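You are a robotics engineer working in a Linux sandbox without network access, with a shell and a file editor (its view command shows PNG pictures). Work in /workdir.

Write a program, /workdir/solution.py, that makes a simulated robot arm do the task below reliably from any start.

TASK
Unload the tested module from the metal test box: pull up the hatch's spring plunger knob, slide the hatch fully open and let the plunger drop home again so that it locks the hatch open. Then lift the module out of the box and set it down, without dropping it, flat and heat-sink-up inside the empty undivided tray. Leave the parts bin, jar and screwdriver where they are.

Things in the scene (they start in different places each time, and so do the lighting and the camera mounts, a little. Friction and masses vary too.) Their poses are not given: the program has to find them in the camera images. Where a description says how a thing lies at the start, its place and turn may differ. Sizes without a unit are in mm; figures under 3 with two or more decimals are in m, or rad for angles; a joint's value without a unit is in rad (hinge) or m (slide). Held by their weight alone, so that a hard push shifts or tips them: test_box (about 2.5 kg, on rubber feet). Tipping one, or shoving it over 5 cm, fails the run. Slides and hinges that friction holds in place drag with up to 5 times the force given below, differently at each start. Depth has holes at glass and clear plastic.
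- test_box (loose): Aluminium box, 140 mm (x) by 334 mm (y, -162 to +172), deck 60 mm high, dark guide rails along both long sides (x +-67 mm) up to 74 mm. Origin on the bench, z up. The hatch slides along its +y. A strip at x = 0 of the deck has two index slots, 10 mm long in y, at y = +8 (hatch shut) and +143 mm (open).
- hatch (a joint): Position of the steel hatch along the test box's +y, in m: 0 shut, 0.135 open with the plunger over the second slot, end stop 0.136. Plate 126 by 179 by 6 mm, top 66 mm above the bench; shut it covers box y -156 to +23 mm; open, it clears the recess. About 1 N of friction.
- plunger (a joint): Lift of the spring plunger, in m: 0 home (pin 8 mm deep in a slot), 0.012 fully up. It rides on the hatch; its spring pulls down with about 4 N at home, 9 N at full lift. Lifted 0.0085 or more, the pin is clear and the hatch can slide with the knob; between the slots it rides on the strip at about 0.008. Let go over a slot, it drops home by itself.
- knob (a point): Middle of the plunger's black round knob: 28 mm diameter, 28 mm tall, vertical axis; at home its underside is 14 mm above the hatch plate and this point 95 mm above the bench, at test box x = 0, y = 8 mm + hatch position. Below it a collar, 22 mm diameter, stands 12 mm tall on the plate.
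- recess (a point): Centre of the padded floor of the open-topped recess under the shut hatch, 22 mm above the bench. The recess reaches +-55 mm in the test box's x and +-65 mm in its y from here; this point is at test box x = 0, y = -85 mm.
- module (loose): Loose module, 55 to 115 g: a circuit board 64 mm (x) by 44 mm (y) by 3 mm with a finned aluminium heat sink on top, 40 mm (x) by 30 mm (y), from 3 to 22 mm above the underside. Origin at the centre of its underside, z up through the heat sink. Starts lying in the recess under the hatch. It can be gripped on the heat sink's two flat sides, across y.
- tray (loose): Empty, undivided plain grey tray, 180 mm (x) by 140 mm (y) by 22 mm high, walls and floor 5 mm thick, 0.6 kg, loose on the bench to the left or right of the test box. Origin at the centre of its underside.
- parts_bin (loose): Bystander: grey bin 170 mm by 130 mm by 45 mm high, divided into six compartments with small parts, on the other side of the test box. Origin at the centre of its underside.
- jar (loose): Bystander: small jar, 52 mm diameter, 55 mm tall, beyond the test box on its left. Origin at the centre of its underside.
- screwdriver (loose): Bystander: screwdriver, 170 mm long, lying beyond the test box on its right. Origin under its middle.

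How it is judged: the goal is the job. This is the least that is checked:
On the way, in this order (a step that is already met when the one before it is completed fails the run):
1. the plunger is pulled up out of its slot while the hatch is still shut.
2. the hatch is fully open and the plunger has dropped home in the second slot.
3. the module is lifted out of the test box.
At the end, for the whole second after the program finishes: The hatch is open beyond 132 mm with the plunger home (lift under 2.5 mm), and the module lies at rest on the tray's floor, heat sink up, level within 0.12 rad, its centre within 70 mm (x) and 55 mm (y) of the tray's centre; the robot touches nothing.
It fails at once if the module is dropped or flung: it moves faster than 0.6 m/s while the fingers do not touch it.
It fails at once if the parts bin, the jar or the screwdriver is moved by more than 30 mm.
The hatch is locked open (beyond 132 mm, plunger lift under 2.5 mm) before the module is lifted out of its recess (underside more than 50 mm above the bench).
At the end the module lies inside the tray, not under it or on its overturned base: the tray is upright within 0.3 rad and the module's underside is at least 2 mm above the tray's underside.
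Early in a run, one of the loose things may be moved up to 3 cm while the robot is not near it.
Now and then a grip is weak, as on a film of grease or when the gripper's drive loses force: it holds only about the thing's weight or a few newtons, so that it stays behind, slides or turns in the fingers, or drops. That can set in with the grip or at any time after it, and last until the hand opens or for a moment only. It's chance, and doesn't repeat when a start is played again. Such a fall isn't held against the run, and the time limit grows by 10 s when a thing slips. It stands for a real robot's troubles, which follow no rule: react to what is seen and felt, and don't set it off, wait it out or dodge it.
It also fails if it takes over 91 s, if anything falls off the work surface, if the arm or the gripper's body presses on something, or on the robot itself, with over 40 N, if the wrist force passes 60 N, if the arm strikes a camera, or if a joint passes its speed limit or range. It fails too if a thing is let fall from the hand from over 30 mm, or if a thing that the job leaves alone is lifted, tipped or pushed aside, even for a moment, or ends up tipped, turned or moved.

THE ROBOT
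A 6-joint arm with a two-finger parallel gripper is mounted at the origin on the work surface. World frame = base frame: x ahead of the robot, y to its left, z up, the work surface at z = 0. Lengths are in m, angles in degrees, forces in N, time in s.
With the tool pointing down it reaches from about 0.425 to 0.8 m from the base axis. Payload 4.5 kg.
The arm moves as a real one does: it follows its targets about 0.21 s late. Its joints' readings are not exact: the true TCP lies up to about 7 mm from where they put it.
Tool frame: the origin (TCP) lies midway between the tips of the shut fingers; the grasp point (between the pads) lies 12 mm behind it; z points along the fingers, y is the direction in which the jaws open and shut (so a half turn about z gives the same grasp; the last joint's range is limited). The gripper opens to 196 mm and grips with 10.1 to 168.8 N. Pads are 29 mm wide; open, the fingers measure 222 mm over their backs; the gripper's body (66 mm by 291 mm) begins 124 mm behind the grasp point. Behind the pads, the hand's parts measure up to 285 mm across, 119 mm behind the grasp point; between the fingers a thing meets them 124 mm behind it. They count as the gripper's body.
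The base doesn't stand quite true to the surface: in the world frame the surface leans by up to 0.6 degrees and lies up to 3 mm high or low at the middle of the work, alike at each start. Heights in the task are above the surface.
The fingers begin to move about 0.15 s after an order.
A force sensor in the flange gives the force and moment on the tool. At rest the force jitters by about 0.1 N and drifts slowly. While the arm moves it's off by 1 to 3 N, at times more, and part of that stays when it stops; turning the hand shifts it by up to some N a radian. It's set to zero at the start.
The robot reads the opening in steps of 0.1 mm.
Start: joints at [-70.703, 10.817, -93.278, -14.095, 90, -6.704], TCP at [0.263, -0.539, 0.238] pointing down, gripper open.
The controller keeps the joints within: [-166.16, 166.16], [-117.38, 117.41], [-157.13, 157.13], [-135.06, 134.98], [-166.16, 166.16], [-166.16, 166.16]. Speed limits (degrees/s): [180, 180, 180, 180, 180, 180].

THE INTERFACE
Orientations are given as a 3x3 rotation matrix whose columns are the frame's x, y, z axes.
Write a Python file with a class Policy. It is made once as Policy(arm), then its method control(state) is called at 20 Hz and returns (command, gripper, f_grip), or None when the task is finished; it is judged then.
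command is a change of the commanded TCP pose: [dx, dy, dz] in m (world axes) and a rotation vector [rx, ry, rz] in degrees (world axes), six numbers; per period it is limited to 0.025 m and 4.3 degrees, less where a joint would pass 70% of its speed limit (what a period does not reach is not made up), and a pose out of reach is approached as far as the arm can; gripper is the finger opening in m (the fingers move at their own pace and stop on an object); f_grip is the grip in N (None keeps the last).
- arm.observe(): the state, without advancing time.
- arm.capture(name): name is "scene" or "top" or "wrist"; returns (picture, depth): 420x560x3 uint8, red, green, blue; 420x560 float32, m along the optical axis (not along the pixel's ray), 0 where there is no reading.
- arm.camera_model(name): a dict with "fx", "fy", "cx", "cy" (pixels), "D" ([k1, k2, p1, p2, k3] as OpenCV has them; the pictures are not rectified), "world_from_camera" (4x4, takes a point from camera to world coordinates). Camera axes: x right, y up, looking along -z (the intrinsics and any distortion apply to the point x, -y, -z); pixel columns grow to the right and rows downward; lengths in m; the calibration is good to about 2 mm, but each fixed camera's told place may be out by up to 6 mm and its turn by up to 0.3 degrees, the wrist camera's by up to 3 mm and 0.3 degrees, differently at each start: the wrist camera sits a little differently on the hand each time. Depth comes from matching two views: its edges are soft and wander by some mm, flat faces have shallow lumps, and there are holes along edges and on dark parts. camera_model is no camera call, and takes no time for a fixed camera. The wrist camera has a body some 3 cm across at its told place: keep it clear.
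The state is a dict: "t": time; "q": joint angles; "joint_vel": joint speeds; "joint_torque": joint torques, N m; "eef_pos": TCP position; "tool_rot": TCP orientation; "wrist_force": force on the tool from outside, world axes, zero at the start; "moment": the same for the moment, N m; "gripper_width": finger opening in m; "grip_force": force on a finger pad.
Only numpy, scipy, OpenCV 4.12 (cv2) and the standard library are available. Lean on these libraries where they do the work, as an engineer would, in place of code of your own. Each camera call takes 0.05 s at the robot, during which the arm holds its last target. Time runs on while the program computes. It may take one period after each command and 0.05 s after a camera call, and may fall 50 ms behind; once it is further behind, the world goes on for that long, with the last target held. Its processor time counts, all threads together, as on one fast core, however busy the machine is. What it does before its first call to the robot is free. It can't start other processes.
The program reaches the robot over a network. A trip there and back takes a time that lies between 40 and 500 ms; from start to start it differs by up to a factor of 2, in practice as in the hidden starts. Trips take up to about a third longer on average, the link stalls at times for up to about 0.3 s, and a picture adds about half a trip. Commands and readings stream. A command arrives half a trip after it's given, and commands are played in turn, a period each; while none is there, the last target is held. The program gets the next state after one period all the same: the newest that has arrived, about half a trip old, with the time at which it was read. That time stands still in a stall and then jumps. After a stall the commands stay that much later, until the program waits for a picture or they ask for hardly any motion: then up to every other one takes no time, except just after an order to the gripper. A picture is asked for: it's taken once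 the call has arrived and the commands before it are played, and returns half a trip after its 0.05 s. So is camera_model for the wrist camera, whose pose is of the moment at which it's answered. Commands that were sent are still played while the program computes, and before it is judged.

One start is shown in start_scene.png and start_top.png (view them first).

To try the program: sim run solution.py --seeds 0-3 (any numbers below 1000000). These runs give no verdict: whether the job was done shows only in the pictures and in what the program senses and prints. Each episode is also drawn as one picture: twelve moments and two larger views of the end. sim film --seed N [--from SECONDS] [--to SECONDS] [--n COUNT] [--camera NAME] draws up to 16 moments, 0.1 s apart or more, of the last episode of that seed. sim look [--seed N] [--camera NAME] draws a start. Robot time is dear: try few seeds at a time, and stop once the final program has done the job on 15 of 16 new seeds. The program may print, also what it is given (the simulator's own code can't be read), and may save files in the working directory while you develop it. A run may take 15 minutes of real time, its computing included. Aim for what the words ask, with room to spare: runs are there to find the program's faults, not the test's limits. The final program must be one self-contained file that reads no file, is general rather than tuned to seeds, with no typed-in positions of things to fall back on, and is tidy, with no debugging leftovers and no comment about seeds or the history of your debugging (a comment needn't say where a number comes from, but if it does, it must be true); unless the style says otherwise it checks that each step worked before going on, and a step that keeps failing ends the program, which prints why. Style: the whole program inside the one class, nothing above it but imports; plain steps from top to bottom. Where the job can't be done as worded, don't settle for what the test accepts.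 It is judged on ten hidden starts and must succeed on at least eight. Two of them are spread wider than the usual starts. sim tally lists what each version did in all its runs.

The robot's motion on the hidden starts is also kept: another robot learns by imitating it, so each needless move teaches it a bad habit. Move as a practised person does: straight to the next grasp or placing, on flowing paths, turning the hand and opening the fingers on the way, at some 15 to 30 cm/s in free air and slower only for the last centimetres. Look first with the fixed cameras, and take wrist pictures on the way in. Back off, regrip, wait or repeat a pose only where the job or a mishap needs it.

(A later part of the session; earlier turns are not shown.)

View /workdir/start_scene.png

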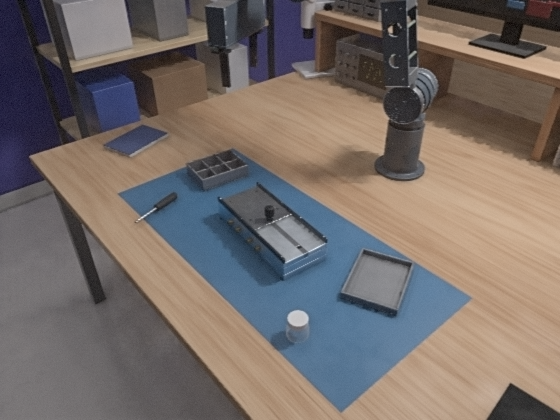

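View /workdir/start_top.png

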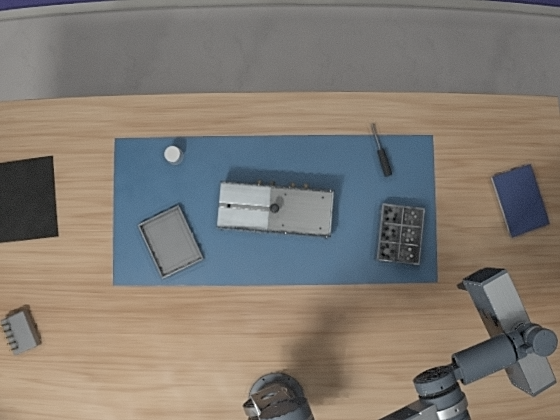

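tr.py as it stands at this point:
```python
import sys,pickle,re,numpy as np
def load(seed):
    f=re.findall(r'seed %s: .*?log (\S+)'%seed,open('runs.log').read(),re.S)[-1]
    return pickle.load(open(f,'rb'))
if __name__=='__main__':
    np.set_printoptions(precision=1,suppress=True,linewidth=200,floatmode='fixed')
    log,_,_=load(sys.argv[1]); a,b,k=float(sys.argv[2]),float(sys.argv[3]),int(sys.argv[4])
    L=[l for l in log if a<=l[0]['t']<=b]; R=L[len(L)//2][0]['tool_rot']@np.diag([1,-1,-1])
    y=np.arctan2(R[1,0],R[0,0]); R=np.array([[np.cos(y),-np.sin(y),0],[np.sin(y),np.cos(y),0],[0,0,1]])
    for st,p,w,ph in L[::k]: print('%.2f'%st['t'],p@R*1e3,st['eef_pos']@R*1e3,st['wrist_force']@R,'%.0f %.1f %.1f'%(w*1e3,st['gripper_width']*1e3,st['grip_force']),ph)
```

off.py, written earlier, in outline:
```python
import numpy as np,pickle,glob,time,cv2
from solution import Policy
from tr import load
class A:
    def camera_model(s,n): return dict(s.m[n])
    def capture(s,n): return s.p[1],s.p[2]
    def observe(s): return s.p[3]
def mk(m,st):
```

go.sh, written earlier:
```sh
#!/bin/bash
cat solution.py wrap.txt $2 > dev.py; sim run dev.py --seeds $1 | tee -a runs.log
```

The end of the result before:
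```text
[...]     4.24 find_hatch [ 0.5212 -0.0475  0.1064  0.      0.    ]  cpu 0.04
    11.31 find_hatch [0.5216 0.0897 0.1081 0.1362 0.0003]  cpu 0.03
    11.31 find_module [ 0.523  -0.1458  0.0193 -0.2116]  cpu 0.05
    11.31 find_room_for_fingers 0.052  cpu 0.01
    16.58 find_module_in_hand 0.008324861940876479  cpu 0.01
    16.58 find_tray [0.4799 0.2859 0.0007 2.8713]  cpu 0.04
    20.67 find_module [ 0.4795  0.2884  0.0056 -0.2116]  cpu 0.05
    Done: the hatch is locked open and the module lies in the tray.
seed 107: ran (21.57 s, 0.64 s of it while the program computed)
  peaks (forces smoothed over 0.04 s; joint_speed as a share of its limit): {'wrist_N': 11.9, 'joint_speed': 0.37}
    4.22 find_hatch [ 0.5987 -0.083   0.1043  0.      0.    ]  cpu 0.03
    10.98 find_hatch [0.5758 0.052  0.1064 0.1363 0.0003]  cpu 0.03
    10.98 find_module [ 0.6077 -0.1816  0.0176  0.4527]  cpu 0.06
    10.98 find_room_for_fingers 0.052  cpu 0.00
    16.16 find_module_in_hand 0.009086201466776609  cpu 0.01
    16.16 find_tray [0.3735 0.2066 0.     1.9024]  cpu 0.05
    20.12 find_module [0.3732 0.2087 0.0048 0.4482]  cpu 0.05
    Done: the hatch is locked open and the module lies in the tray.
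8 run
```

```bash
cd /workdir; python3 tr.py 102 13 18.7 3 | cut -c1-125; python3 tr.py 103 12.9 17.6 3 | cut -c1-125;  ./go.sh 108-115 | cut -c1-130 | grep -v -e find_box -e find_knob -e drawn -e ' log ' -e printed -e from_above -e room
```

```text
13.00 [534.7 -29.5  26.9] [534.7 -30.3  28.0] [ 0.4 -0.4 -0.1] 0 50.4 0.0 job:99 transfer:150 close_on:194 hold:259
13.16 [534.7 -29.5  26.9] [534.8 -30.3  27.3] [-1.8 -0.4  3.8] 0 30.0 20.0 job:99 transfer:150 close_on:194 hold:259
13.31 [534.7 -29.7  35.9] [534.9 -30.3  27.3] [-3.3  0.3  6.4] 0 30.0 20.0 job:99 transfer:155 move:254
13.41 [534.2 -31.4  58.3] [534.9 -30.3  27.3] [-3.3  0.5  6.3] 0 30.0 20.0 job:99 transfer:155 move:254
13.61 [531.2 -41.8  92.4] [534.9 -30.3  27.4] [ 1.5 -0.2  2.3] 0 30.0 20.0 job:99 transfer:155 move:254
13.75 [521.2 -76.8 107.8] [533.1 -30.0  31.2] [-0.2 -0.3 -3.2] 0 30.0 20.0 job:99 transfer:155 move:254
13.89 [ 509.6 -117.2  107.8] [533.5 -30.9  46.9] [ 0.8  0.2 -1.9] 0 30.0 20.0 job:99 transfer:155 move:254
14.04 [ 499.1 -153.8  107.8] [532.3 -37.8  74.1] [ 1.7  2.1 -2.0] 0 30.0 20.0 job:99 transfer:155 move:254
14.21 [ 490.5 -183.8  107.8] [525.7 -64.9  99.0] [0.8 0.9 0.3] 0 30.0 6.8 job:99 transfer:155 move:254
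14.30 [ 483.8 -207.0  107.8] [519.9 -86.5 104.2] [ 0.9 -0.2 -1.2] 0 29.8 20.0 job:99 transfer:155 move:254
14.48 [ 479.1 -223.4  107.8] [ 506.9 -131.9  107.3] [ 1.1 -0.9 -0.8] 0 29.8 20.0 job:99 transfer:155 move:254
14.63 [ 476.5 -232.6  107.8] [ 496.6 -164.8  107.4] [ 0.7 -0.4 -1.9] 0 29.8 20.0 job:99 transfer:155 move:254
14.80 [ 476.1 -233.8  107.8] [ 487.9 -194.4  108.1] [ 0.5 -0.6  0.2] 0 29.8 20.0 job:99 transfer:156 look:325 catch_up:263 ho
14.95 [ 476.1 -233.8  107.8] [ 482.0 -214.2  108.0] [-0.1 -1.9 -1.6] 0 29.8 20.0 job:99 transfer:156 look:325 catch_up:263 ho
15.47 [ 476.0 -239.1  100.8] [ 476.1 -233.9  107.8] [ 0.4 -0.5 -1.0] 0 29.8 20.0 job:99 transfer:164 set_down:174 move:254
15.60 [ 475.6 -246.5   79.7] [ 476.1 -234.1  107.7] [ 0.4 -0.2 -0.4] 0 29.8 20.0 job:99 transfer:164 set_down:174 move:254
15.74 [ 475.6 -246.8   51.9] [ 476.1 -235.5  106.3] [ 0.6  1.0 -0.4] 0 29.8 20.0 job:99 transfer:164 set_down:174 move:254
15.88 [ 475.6 -246.8   31.9] [ 476.4 -240.6   99.5] [ 0.6 -0.0  0.7] 0 29.8 20.0 job:99 transfer:164 set_down:174 move:254
16.06 [ 475.6 -246.8   24.8] [ 476.2 -246.4   77.5] [ 0.2 -1.7  0.2] 0 29.8 20.0 job:99 transfer:164 set_down:174 move:254
16.21 [ 475.6 -246.8   21.0] [ 475.8 -247.7   53.5] [-0.2 -0.6 -1.3] 0 29.8 20.0 job:99 transfer:164 set_down:174 move:254
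16.36 [ 475.6 -246.8   17.3] [ 475.3 -247.8   35.9] [-0.0 -0.5 -1.3] 0 29.8 20.0 job:99 transfer:164 set_down:174 move:254
16.48 [ 475.6 -246.8   13.5] [ 475.3 -247.8   28.0] [ 0.1 -0.3 -0.3] 0 29.8 20.0 job:99 transfer:164 set_down:174 move:254
16.66 [ 475.6 -246.8   12.1] [ 475.5 -247.9   22.1] [ 0.3  0.0 -0.6] 0 29.8 20.0 job:99 transfer:164 set_down:176 wait_for:27
16.82 [ 475.6 -246.8   12.1] [ 475.4 -247.9   17.8] [ 0.6 -1.1 -1.2] 0 29.8 20.0 job:99 transfer:164 set_down:176 wait_for:27
16.97 [ 475.6 -246.8   12.1] [ 475.3 -247.8   14.2] [ 0.7 -0.9 -1.0] 0 29.8 20.0 job:99 transfer:164 set_down:176 wait_for:27
17.09 [ 475.6 -246.8   12.1] [ 475.3 -247.8   12.8] [ 0.3 -0.4 -0.9] 0 29.8 20.0 job:99 transfer:164 set_down:176 wait_for:27
17.24 [ 475.6 -246.8   12.1] [ 475.3 -247.8   12.3] [ 0.2 -0.5 -0.6] 0 29.8 20.0 job:99 transfer:164 set_down:176 wait_for:27
17.42 [ 475.6 -246.8   12.1] [ 475.4 -247.9   12.2] [ 0.2 -0.4  0.3] 0 29.8 20.0 job:99 transfer:164 set_down:176 wait_for:27
17.51 [ 475.6 -246.8   12.1] [ 475.4 -247.9   12.2] [ 0.3 -0.3  0.8] 0 29.8 20.0 job:99 transfer:164 set_down:176 wait_for:27
17.70 [ 475.6 -246.8   12.1] [ 475.4 -247.8   12.2] [ 0.1 -0.2  1.0] 0 29.8 20.0 job:99 transfer:164 set_down:176 wait_for:27
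17.85 [ 475.6 -246.8   12.1] [ 475.4 -247.9   12.2] [ 0.3 -0.4  1.5] 0 29.8 20.0 job:99 transfer:164 set_down:176 wait_for:27
18.00 [ 475.6 -246.8   12.1] [ 475.4 -247.8   12.2] [ 0.6 -0.5  1.7] 0 29.8 20.0 job:99 transfer:164 set_down:176 wait_for:27
18.15 [ 475.6 -246.8   12.1] [ 475.4 -247.9   12.2] [ 0.5 -0.6  2.0] 52 29.8 20.0 job:100 let_go:204 hold:259
18.32 [ 475.6 -246.8   12.1] [ 475.4 -247.8   12.2] [ 0.7 -0.8  1.9] 52 29.8 20.0 job:100 let_go:204 hold:259
18.44 [ 475.6 -246.8   21.1] [ 475.4 -247.8   12.2] [ 0.6 -0.6  2.0] 52 29.8 20.0 job:101 rise_and_look:283 move:254
18.60 [ 475.5 -246.8   43.6] [ 475.2 -247.8   11.9] [ 0.3 -0.6  0.6] 52 38.9 0.0 job:101 rise_and_look:283 move:254
12.92 [ 411.7 -208.7   29.1] [ 411.6 -209.5   29.5] [-0.5  4.8 -0.1] 0 29.8 12.1 job:99 transfer:150 close_on:194 hold:259
13.06 [ 411.7 -208.8   38.1] [ 411.7 -209.6   29.5] [-4.2  5.9  5.9] 0 30.0 20.0 job:99 transfer:155 move:254
13.21 [ 411.0 -210.5   60.5] [ 411.7 -209.6   29.5] [-3.6  6.1  5.6] 0 30.0 20.0 job:99 transfer:155 move:254
13.37 [ 406.5 -220.7   94.4] [ 410.6 -208.8   30.9] [-0.8  4.6 -1.9] 0 30.0 20.0 job:99 transfer:155 move:254
13.50 [ 391.6 -254.4  109.0] [ 410.7 -209.2   40.9] [-1.7  5.4 -2.3] 0 30.0 20.0 job:99 transfer:155 move:254
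13.67 [ 374.6 -292.9  109.0] [ 409.5 -213.5   66.2] [-0.1  5.5 -2.0] 0 30.0 20.0 job:99 transfer:155 move:254
13.81 [ 357.7 -331.3  109.0] [ 403.8 -229.6   92.1] [-0.3  5.6 -0.1] 0 30.0 20.0 job:99 transfer:155 move:254
13.96 [ 341.0 -369.2  109.0] [ 390.4 -260.2  104.3] [-1.5  6.2 -1.3] 0 30.0 20.0 job:99 transfer:155 move:254
14.08 [ 326.7 -401.8  109.0] [ 377.2 -290.3  108.1] [-1.0  4.9 -1.7] 0 30.0 20.0 job:99 transfer:155 move:254
14.27 [ 315.1 -428.0  109.0] [ 356.8 -336.4  109.2] [-1.3  5.2 -0.7] 0 30.0 20.0 job:99 transfer:155 move:254
14.36 [ 306.4 -447.7  109.0] [ 346.8 -358.9  109.4] [-1.5  4.4 -1.6] 0 30.0 20.0 job:99 transfer:155 move:254
14.55 [ 300.6 -460.9  109.0] [ 328.3 -400.2  109.5] [-0.7  3.4 -2.1] 0 30.0 7.6 job:99 transfer:155 move:254
14.72 [ 298.0 -466.8  109.0] [ 316.3 -426.7  109.4] [-0.6  4.6 -0.9] 0 29.8 20.0 job:99 transfer:155 move:254
14.82 [ 298.0 -466.8  109.0] [ 309.8 -441.1  109.2] [-1.8  3.8 -1.6] 0 29.8 20.0 job:99 transfer:156 look:325 catch_up:263 ho
14.99 [ 298.5 -467.8  108.1] [ 302.5 -457.3  109.1] [-0.3  3.5 -1.3] 0 29.8 20.0 job:99 transfer:164 set_down:174 move:254
15.47 [ 301.4 -476.7   98.5] [ 297.9 -467.3  109.0] [-1.6  4.9 -1.4] 0 29.8 20.0 job:99 transfer:164 set_down:174 move:254
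15.59 [ 303.8 -484.4   73.3] [ 297.9 -467.4  109.0] [-1.7  5.4 -1.3] 0 29.8 20.0 job:99 transfer:164 set_down:174 move:254
15.74 [ 303.8 -484.4   47.0] [ 298.6 -469.8  106.5] [-0.6  4.6 -0.8] 0 29.8 20.0 job:99 transfer:164 set_down:174 move:254
15.92 [ 303.8 -484.4   29.7] [ 301.1 -477.7   97.0] [-1.0  4.5  0.4] 0 29.8 20.0 job:99 transfer:164 set_down:174 move:254
16.07 [ 303.8 -484.4   24.7] [ 303.3 -484.2   76.4] [-2.0  3.7 -0.6] 0 29.8 20.0 job:99 transfer:164 set_down:174 move:254
16.23 [ 303.8 -484.4   20.9] [ 303.7 -485.7   50.8] [-1.5  4.9 -2.0] 0 29.8 20.0 job:99 transfer:164 set_down:174 move:254
16.38 [ 303.8 -484.4   17.2] [ 303.6 -485.6   34.2] [-1.6  4.3 -1.0] 0 29.8 20.0 job:99 transfer:164 set_down:174 move:254
16.53 [ 303.8 -484.4   13.4] [ 303.6 -485.6   26.3] [-1.2  4.1 -0.7] 0 29.8 20.0 job:99 transfer:164 set_down:174 move:254
16.65 [ 303.8 -484.4   12.2] [ 303.6 -485.6   22.6] [-1.3  3.9 -0.6] 0 29.8 20.0 job:99 transfer:164 set_down:176 wait_for:27
16.79 [ 303.8 -484.4   12.2] [ 303.5 -485.5   18.7] [-1.2  4.1 -1.1] 0 29.8 20.0 job:99 transfer:164 set_down:176 wait_for:27
16.98 [ 303.8 -484.4   12.2] [ 303.5 -485.3   14.0] [-1.7  4.5 -1.1] 0 29.8 20.0 job:99 transfer:164 set_down:176 wait_for:27
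17.08 [ 303.8 -484.4   12.2] [ 303.8 -485.7   13.5] [-2.0  5.0  4.3] 52 29.8 20.0 job:100 let_go:204 hold:259
17.28 [ 303.8 -484.4   16.7] [ 304.0 -486.1   13.4] [-2.0  5.3  7.0] 52 29.8 20.0 job:101 rise_and_look:283 move:254
17.43 [ 303.8 -484.4   34.7] [ 303.8 -485.7   12.8] [-0.9  4.6 -0.0] 52 37.3 0.0 job:101 rise_and_look:283 move:254
17.57 [ 303.5 -484.4   66.2] [ 303.4 -484.8   12.2] [-1.6  4.0 -0.9] 52 51.1 0.0 job:101 rise_and_look:283 move:254
seed 108: ran (22.52 s, 0.55 s of it while the program computed)
  peaks (forces smoothed over 0.04 s; joint_speed as a share of its limit): {'wrist_N': 12.02, 'joint_speed': 0.24}
    4.81 find_hatch [0.5473 0.0905 0.1054 0.     0.    ]  cpu 0.04
    11.90 find_hatch [0.5601 0.2264 0.1057 0.1367 0.0003]  cpu 0.03
    11.90 find_module [ 0.5325 -0.0083  0.0187  0.1456]  cpu 0.04
    17.13 find_module_in_hand 0.008978789367573488  cpu 0.00
    17.13 find_tray [ 0.4382 -0.4422 -0.0075  1.3195]  cpu 0.04
    21.05 find_module [ 0.4373 -0.4422 -0.0025  0.1539]  cpu 0.05
    Done: the hatch is locked open and the module lies in the tray.
seed 109: ran (29.41 s, 0.56 s of it while the program computed)
  peaks (forces smoothed over 0.04 s; joint_speed as a share of its limit): {'wrist_N': 11.52, 'joint_speed': 0.31}
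    4.82 find_hatch [0.4991 0.026  0.1069 0.     0.    ]  cpu 0.03
    12.59 find_hatch [0.5127 0.1637 0.1071 0.1368 0.0005]  cpu 0.02
    12.59 find_module [ 0.4872 -0.0704  0.0202 -0.1049]  cpu 0.05
    The module slipped out of the fingers.
    17.87 find_module [ 0.4869 -0.0714  0.02   -0.1048]  cpu 0.04
    23.51 find_module_in_hand 0.008311911811756771  cpu 0.01
    23.51 find_tray [0.4404 0.3315 0.0008 0.5569]  cpu 0.04
    27.89 find_module [ 0.4412  0.3307  0.0057 -0.105 ]  cpu 0.05
    Done: the hatch is locked open and the module lies in the tray.
seed 110: ran (23.51 s, 0.53 s of it while the program computed)
  peaks (forces smoothed over 0.04 s; joint_speed as a share of its limit): {'wrist_N': 12.17, 'joint_speed': 0.31}
    4.69 find_hatch [0.4932 0.0856 0.1083 0.     0.    ]  cpu 0.03
    12.12 find_hatch [0.4915 0.2226 0.1088 0.1367 0.0004]  cpu 0.03
    12.12 find_module [ 0.4864 -0.0015  0.0213  0.1172]  cpu 0.04
    17.75 find_module_in_hand 0.008218710680651185  cpu 0.00
    17.75 find_tray [0.4391 0.4251 0.002  0.871 ]  cpu 0.05
    22.02 find_module [0.4392 0.426  0.0066 0.1109]  cpu 0.05
    Done: the hatch is locked open and the module lies in the tray.
seed 111: ran (27.07 s, 0.52 s of it while the program computed)
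  peaks (forces smoothed over 0.04 s; joint_speed as a share of its limit): {'wrist_N': 11.59, 'joint_speed': 0.28}
    4.55 find_hatch [0.5288 0.0801 0.1071 0.     0.    ]  cpu 0.03
    11.52 find_hatch [0.5117 0.2165 0.108  0.1358 0.0003]  cpu 0.03
    11.52 find_module [ 0.538  -0.0189  0.0202  0.3937]  cpu 0.05
    The module slipped out of the fingers.
    16.38 find_module [ 0.5379 -0.0195  0.0202  0.4001]  cpu 0.04
    21.69 find_module_in_hand 0.010010723902791065  cpu 0.01
    21.69 find_tray [0.4428 0.4235 0.0011 1.4011]  cpu 0.05
    25.56 find_module [0.4433 0.4258 0.0061 0.3995]  cpu 0.05
    Done: the hatch is locked open and the module lies in the tray.
seed 112: ran (22.9 s, 0.45 s of it while the program computed)
  peaks (forces smoothed over 0.04 s; joint_speed as a share of its limit): {'wrist_N': 11.71, 'joint_speed': 0.24}
    4.72 find_hatch [0.5546 0.0685 0.1074 0.     0.    ]  cpu 0.04
    11.99 find_hatch [0.5927 0.2011 0.1074 0.1368 0.0001]  cpu 0.02
    11.99 find_module [ 0.5192 -0.0173  0.0209 -0.4347]  cpu 0.03
    17.33 find_module_in_hand 0.008900763846283176  cpu 0.00
    17.33 find_tray [ 0.4649 -0.4437 -0.0055  1.3654]  cpu 0.04
    21.39 find_module [ 0.4649 -0.4432 -0.0005 -0.4365]  cpu 0.05
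    Done: the hatch is locked open and the module lies in the tray.
seed 113: ran (21.16 s, 0.53 s of it while the program computed)
  peaks (forces smoothed over 0.04 s; joint_speed as a share of its limit): {'wrist_N': 11.79, 'joint_speed': 0.2}
    4.47 find_hatch [0.6517 0.038  0.1064 0.     0.    ]  cpu 0.03
    11.43 find_hatch [0.6422 0.1746 0.1062 0.1361 0.0001]  cpu 0.02
    11.43 find_module [ 0.6534 -0.0464  0.0199 -0.1377]  cpu 0.04
    15.93 find_module_in_hand 0.009051054175633724  cpu 0.01
    15.93 find_tray [ 0.5606 -0.3221 -0.004   2.5032]  cpu 0.04
    19.73 find_module [ 0.56   -0.3237  0.0005 -0.1283]  cpu 0.06
    Done: the hatch is locked open and the module lies in the tray.
seed 114: ran (21.82 s, 0.38 s of it while the program computed)
  peaks (forces smoothed over 0.04 s; joint_speed as a share of its limit): {'wrist_N': 11.97, 'joint_speed': 0.18}
    4.45 find_hatch [0.6569 0.1026 0.1043 0.     0.    ]  cpu 0.03
    11.48 find_hatch [0.6373 0.2382 0.1049 0.1353 0.0002]  cpu 0.03
    11.48 find_module [0.6661 0.0137 0.0173 0.1339]  cpu 0.05
    16.36 find_module_in_hand 0.009166115159270776  cpu 0.01
    16.36 find_tray [ 0.5738 -0.4254 -0.0088  0.3912]  cpu 0.06
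    20.43 find_module [ 0.5732 -0.4256 -0.0038  0.1344]  cpu 0.05
    Done: the hatch is locked open and the module lies in the tray.
seed 115: ran (24.02 s, 0.53 s of it while the program computed)
  peaks (forces smoothed over 0.04 s; joint_speed as a share of its limit): {'wrist_N': 10.48, 'joint_speed': 0.26}
    4.42 find_hatch [ 0.6808 -0.0473  0.1015  0.      0.    ]  cpu 0.04
    12.99 find_hatch [0.652  0.0878 0.1027 0.1365 0.0001]  cpu 0.03
    12.99 find_module [ 0.6877 -0.1446  0.0142  0.1279]  cpu 0.05
    18.56 find_module_in_hand 0.008672988612403853  cpu 0.00
    18.56 find_tray [ 0.3986  0.3658 -0.0027  2.1641]  cpu 0.05
    22.57 find_module [0.3964 0.3673 0.0025 0.1223]  cpu 0.04
    Done: the hatch is locked open and the module lies in the tray.
8 run
```

```bash
cd /workdir; python3 - <<'E'
import cv2,glob,os,numpy as np
from off import *
ims=[]
for s in range(100,116):
    log,pics,mod=load(str(s))
    end=cv2.resize(cv2.imread(max(glob.glob(f'pics/film_*_{s}.png'),key=os.path.getmtime))[675:,600:],(560,420))
    im=np.vstack([pics[0][1][105:315,80:480,::-1],end[105:315,80:480]]).copy(); cv2.putText(im,str(s),(2,14),0,.5,(0,0,255),2); ims.append(im)
    a,P=mk({k:v[0] for k,v in mod.items()},log[0][0]); B=[]
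    for i in (1,2):
        a.p=pics[i]; P.take_picture('wrist',i==1); R=P.state['tool_rot']; P.yaw=np.arctan2(R[1,0],R[0,0]); P.find_hatch(i==1); B.append(P.box)
    weak=[(round(b[0]['t'],1),b[3].split()[1]) for a_,b in zip(log,log[1:]) if b[2]==0 and a_[0]['grip_force']>18 and b[0]['grip_force']<a_[0]['grip_force']-5]
    print(s,'box shift %.1f mm'%(1e3*np.linalg.norm((B[1]-B[0])[:2])),weak)
cv2.imwrite('pics/f.png',np.vstack([np.hstack(ims[i:i+4]) for i in range(0,16,4)]))
E
sim tally; grep -n -e dbg -e seed solution.py; awk 'length>120' solution.py; sed -n 60,215p solution.py
```

View /workdir/pics/f.png

```text
100 box shift 0.7 mm []
101 box shift 2.2 mm []
102 box shift 1.7 mm [(14.2, 'transfer:155')]
103 box shift 3.7 mm [(14.6, 'transfer:155')]
104 box shift 0.9 mm []
105 box shift 3.8 mm []
106 box shift 2.2 mm []
107 box shift 3.1 mm []
108 box shift 1.3 mm []
109 box shift 1.5 mm [(14.9, 'transfer:155')]
110 box shift 1.9 mm []
111 box shift 4.1 mm []
112 box shift 1.5 mm []
113 box shift 1.8 mm []
114 box shift 2.6 mm []
115 box shift 3.5 mm []
version 1, probe.py: 6 runs, on seeds 0-5; peak wrist force 0 N, highest fall 0 mm, largest shift of a thing to be left alone 0 mm
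version 2, probe2.py: 3 runs, on seeds 6-8; peak wrist force 4 N, highest fall 0 mm, largest shift of a thing to be left alone 0 mm
version 3, dev.py: 3 runs, on seeds 0-2; peak wrist force 12 N, highest fall 0 mm, largest shift of a thing to be left alone 0 mm
version 4, dev.py: 3 runs, on seeds 3-5; peak wrist force 18 N, highest fall 0 mm, largest shift of a thing to be left alone 0 mm
version 5, dev.py: 8 runs, on seeds 10-17; peak wrist force 13 N, highest fall 0 mm, largest shift of a thing to be left alone 0 mm
version 6, dev.py: 6 runs, on seeds 20-25; peak wrist force 14 N, highest fall 46 mm, largest shift of a thing to be left alone 6 mm
version 7, dev.py: 16 runs, on seeds 100-115; peak wrist force 14 N, highest fall 0 mm, largest shift of a thing to be left alone 0 mm
The program as it stands hasn't run.
        except StopIteration:
            print("Done: the hatch is locked open and the module lies in the tray.")
            return None
        except RuntimeError as reason:
            print(f"Stopped: {reason}.")
            return None
        return command, self.opening, self.grip

    # ---------------------------------------------------------------- the job

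    def job(self):
        # 1. Find the box and the tray with the top camera.
        self.set_up()
        self.take_picture("top")
        self.box, self.box_yaw = yield from self.measure(self.find_box_from_above, "top")
        self.tray, self.tray_yaw = yield from self.measure(self.find_tray_from_above, "top")

        # 2. Go over the knob and measure it and the box from close by.
        self.opening = self.OPENING
        view = self.view_point(self.in_box(self.KNOB_Y), self.box_yaw)
        yield from self.move([self.round_the_base(view), view], self.box_yaw)
        yield from self.look(calibrate=True)
        knob, hatch, lift = yield from self.measure(lambda: self.find_hatch(shut=True))

        # 3. Pull the plunger, slide the hatch open, let go, and see that it has locked.
        for _ in range(self.TRIES):
            if (yield from self.pull_plunger(knob, lift)):
                yield from self.slide_hatch(hatch)
            yield from self.let_go()
            yield from self.rise_and_look(self.in_box(-0.055), self.box_yaw)
            knob, hatch, lift = yield from self.measure(self.find_hatch)
            if lift < 0.002 and hatch > self.HATCH_OPEN - 0.01:  # home, so in the second slot
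                break
        else:
            raise RuntimeError("the hatch does not lock open")

        # 4. Carry the module to the tray, and see that it lies flat inside.
        module, module_yaw = yield from self.measure(self.find_module)
        for _ in range(self.TRIES):
            last_held = yield from self.transfer(module, module_yaw)
            yield from self.let_go()
            yield from self.rise_and_look(last_held, self.yaw)
            module, module_yaw = yield from self.measure(self.find_module)
            if self.lies_in_tray(module):
                return
        raise RuntimeError("the module keeps ending up outside the tray")

    def pull_plunger(self, knob, lift):
        """Grip the knob and pull it up, until the spring's force shows that it came along."""
        grasp = knob - self.KNOB_BITE * self.UP
        way_in = self.way_down(grasp, knob[2] + 0.02)
        for _ in range(self.TRIES):
            yield from self.move(way_in, self.box_yaw, slow_end=0.015, limit=self.unless_pressing())
            if not (yield from self.close_on(self.KNOB_WIDTH, self.KNOB_GRIP)):
                print("The grasp missed the knob.")
                return False
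            clear_z = self.state["eef_pos"][2] + 0.009 - lift
            yield from self.move([self.pos + (self.PULL - lift) * self.UP], speed=0.04)
            yield from self.wait_for(lambda: self.state["eef_pos"][2] > clear_z and self.felt()[2] < -6.5)
            if self.felt()[2] < -6.5:
                return True
            print("The knob slipped; gripping it again.")
            yield from self.let_go()
            way_in = [grasp]
        raise RuntimeError("the plunger does not come up")

    def slide_hatch(self, hatch):
        """Slide to the end stop, gently until the hatch is felt to run free; give up if it jams."""
        along = self.turn(self.box_yaw)[:, 1]
        start = self.state["eef_pos"]

        def limit():
            if -self.felt() @ along > 15:
                return 0.0
            return 0.15 if (self.state["eef_pos"] - start) @ along > 0.004 else 0.025

        end = self.pos + (self.HATCH_OPEN + self.OVERTRAVEL - hatch) * along
        end[2] += self.bench_z(end) - self.bench_z(self.pos)
        way = np.array([self.toward(self.pos, end, 0.015), end]) - self.EASE * self.UP
        if (yield from self.move(way, slow_end=0.01, limit=limit)):
            yield from self.catch_up()
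        else:
            print("The hatch jammed; letting go of it.")

    def transfer(self, module, module_yaw):
        """Pick the module up and set it on the tray's floor; return where the hand last had it."""
        grasp = module + (self.MODULE_HEIGHT - self.MODULE_BITE) * self.UP
        self.opening = self.find_room_for_fingers(grasp, module_yaw)
        way_in = self.way_down(grasp, grasp[2] + 0.05)
        reached = yield from self.move(way_in, module_yaw, slow_end=0.02, limit=self.unless_pressing())
        if not (reached and (yield from self.close_on(self.SINK_WIDTH, self.MODULE_GRIP))):
            print("The grasp missed the heat sink.")
            return module

        self.last_held = module
        if (yield from self.move(self.way_to_tray(), limit=self.while_holding)):
            yield from self.look()
        hang = self.find_module_in_hand() if self.while_holding() else None
        if hang is None:
            print("The module slipped out of the fingers.")
            return self.last_held

        self.tray, self.tray_yaw = yield from self.measure(self.find_tray)
        place = self.tray + (self.TRAY_WALL + hang - 0.0015) * self.UP
        yield from self.set_down(place)
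        return place

    def set_down(self, place):
        """Lower the module until the tray's floor is felt, or until it slips out."""
        unless_pressing = self.unless_pressing()

        def limit():
            return min(unless_pressing(), self.while_holding(), 0.025 if self.pos[2] < place[2] + 0.015 else np.inf)

        yield from self.move(self.way_down(place, place[2] + 0.04), slow_end=0.018, limit=limit)
        for _ in range(self.TRIES):
            if (yield from self.wait_for(lambda: self.felt()[2] > 2.5 or not self.while_holding())):
                return
            yield from self.move([self.pos - 0.002 * self.UP])

    def lies_in_tray(self, module):
        x, y, _ = (module - self.tray) @ self.turn(self.tray_yaw)
        on_floor = abs(module[2] - self.bench_z(module) - self.TRAY_WALL) < 0.0025
        return on_floor and abs(x) < 0.06 and abs(y) < 0.045

    # ---------------------------------------------------------------- the hand

    def close_on(self, width, grip):
        """Shut the fingers; return whether they hold something of that width."""
        yield from self.hold(3)
        open_gap, seen_open = self.opening - 0.003, False
        self.opening, self.grip = 0.0, grip
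        for _ in range(40):
            before = self.state
            yield from self.hold(1)
            gap = self.state["gripper_width"]
            if gap > open_gap:
                seen_open, self.force_zero = True, self.state["wrist_force"]
            elif seen_open and self.state["t"] > before["t"] and abs(gap - before["gripper_width"]) < 0.0003:
                break
        return abs(gap - width) < 0.004

    def let_go(self):
        self.opening = self.OPENING
        yield from self.hold(4)

    def felt(self):
        return self.state["wrist_force"] - self.force_zero

    def unless_pressing(self):
        """Zero the force, and return a speed limit that ends a descent which lands on something."""
        self.force_zero = self.state["wrist_force"]
        return lambda: 0.0 if self.felt()[2] > 10 else self.FAST

    def while_holding(self):
        """Speed limit that ends a move once the module is gone; notes where it was last held."""
```

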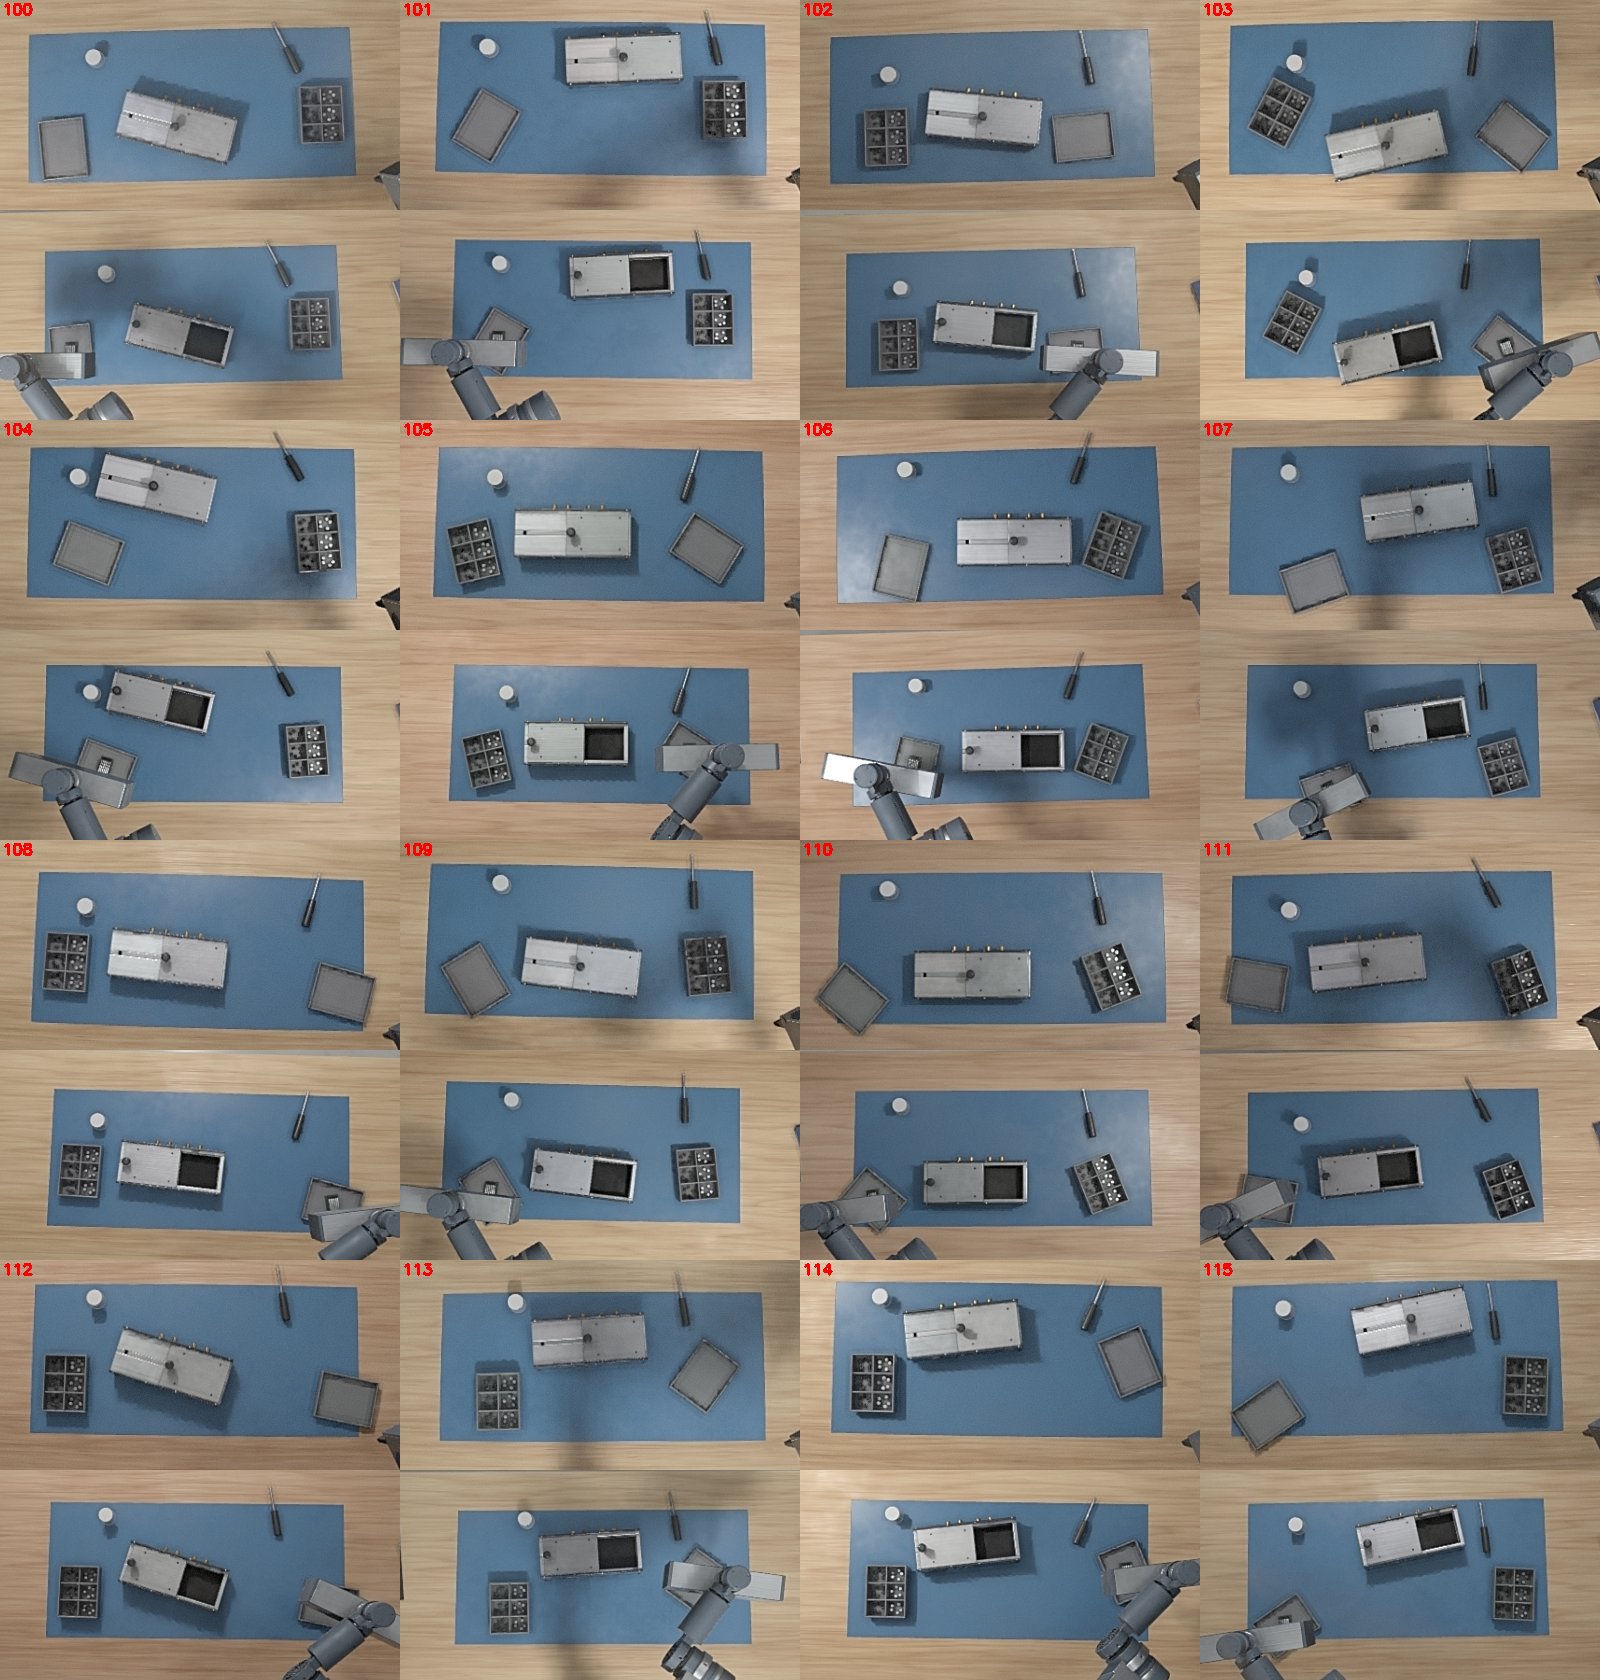

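```bash
cd /workdir; head -c $(stat -c%s solution.py) dev.py | cmp - solution.py && echo "same code as tested"; python3 tr.py 111 13.4 14.6 3 | cut -c1-95; sim run solution.py --seeds 200-201; sim tally | tail -2; mkdir -p dev; mv probe*.py v*.py off*.py tr.py ed.py hatchchk.py dev.py go.sh *.txt runs.log data dev/; rm -rf __pycache__; ls
```

```text
same code as tested
13.42 [ 489.6 -223.8   28.2] [ 489.3 -224.6   29.0] [-2.4  4.0  0.4] 0 52.0 0.0 job:99 transfer
13.57 [ 489.6 -223.8   28.2] [ 489.3 -224.6   28.5] [-1.1  4.3  1.3] 0 29.8 11.6 job:99 transfe
13.72 [ 489.6 -223.7   37.2] [ 489.3 -224.6   28.5] [-4.0  5.0  4.6] 0 30.0 20.0 job:99 transfe
13.86 [ 489.7 -222.9   59.7] [ 489.3 -224.5   28.3] [-1.4  4.3  0.9] 0 30.0 3.0 job:99 transfer
14.02 [ 490.5 -218.8   95.4] [ 489.3 -224.5   28.3] [-1.1  3.9  1.3] 0 30.0 2.8 job:99 transfer
14.15 [ 493.2 -203.5  134.0] [ 488.2 -223.8   30.2] [-3.1  4.4 -2.1] 0 30.0 2.8 job:99 transfer
14.28 [ 500.0 -164.9  143.2] [ 488.6 -223.9   41.8] [-2.0  3.5 -1.7] 0 29.4 0.5 job:99 transfer
14.47 [ 502.6 -150.1  143.2] [ 489.7 -221.5   74.9] [-2.3  3.8 -2.0] 0 0.6 0.0 job:99 transfer:
14.55 [ 502.6 -150.1  143.2] [ 490.8 -218.4   92.6] [-2.0  2.6 -0.3] 52 0.4 0.0 job:100 let_go:
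seed 200: ran (22.54 s, 0.35 s of it while the program computed)
  peaks (forces smoothed over 0.04 s; joint_speed as a share of its limit): {'wrist_N': 12.5, 'joint_speed': 0.26}
  printed:
    Done: the hatch is locked open and the module lies in the tray.
seed 201: ran (20.66 s, 0.31 s of it while the program computed)
  peaks (forces smoothed over 0.04 s; joint_speed as a share of its limit): {'wrist_N': 12.62, 'joint_speed': 0.22}
  printed:
    Done: the hatch is locked open and the module lies in the tray.
seed 200 drawn, picture: /workdir/pics/film_47_200.png
seed 201 drawn, picture: /workdir/pics/film_47_201.png
2 run
version 7, dev.py: 16 runs, on seeds 100-115; peak wrist force 14 N, highest fall 0 mm, largest shift of a thing to be left alone 0 mm
version 8, solution.py as it stands: 2 runs, on seeds 200-201; peak wrist force 13 N, highest fall 0 mm, largest shift of a thing to be left alone 0 mm
dev
pics
solution.py
start_scene.png
start_top.png
```

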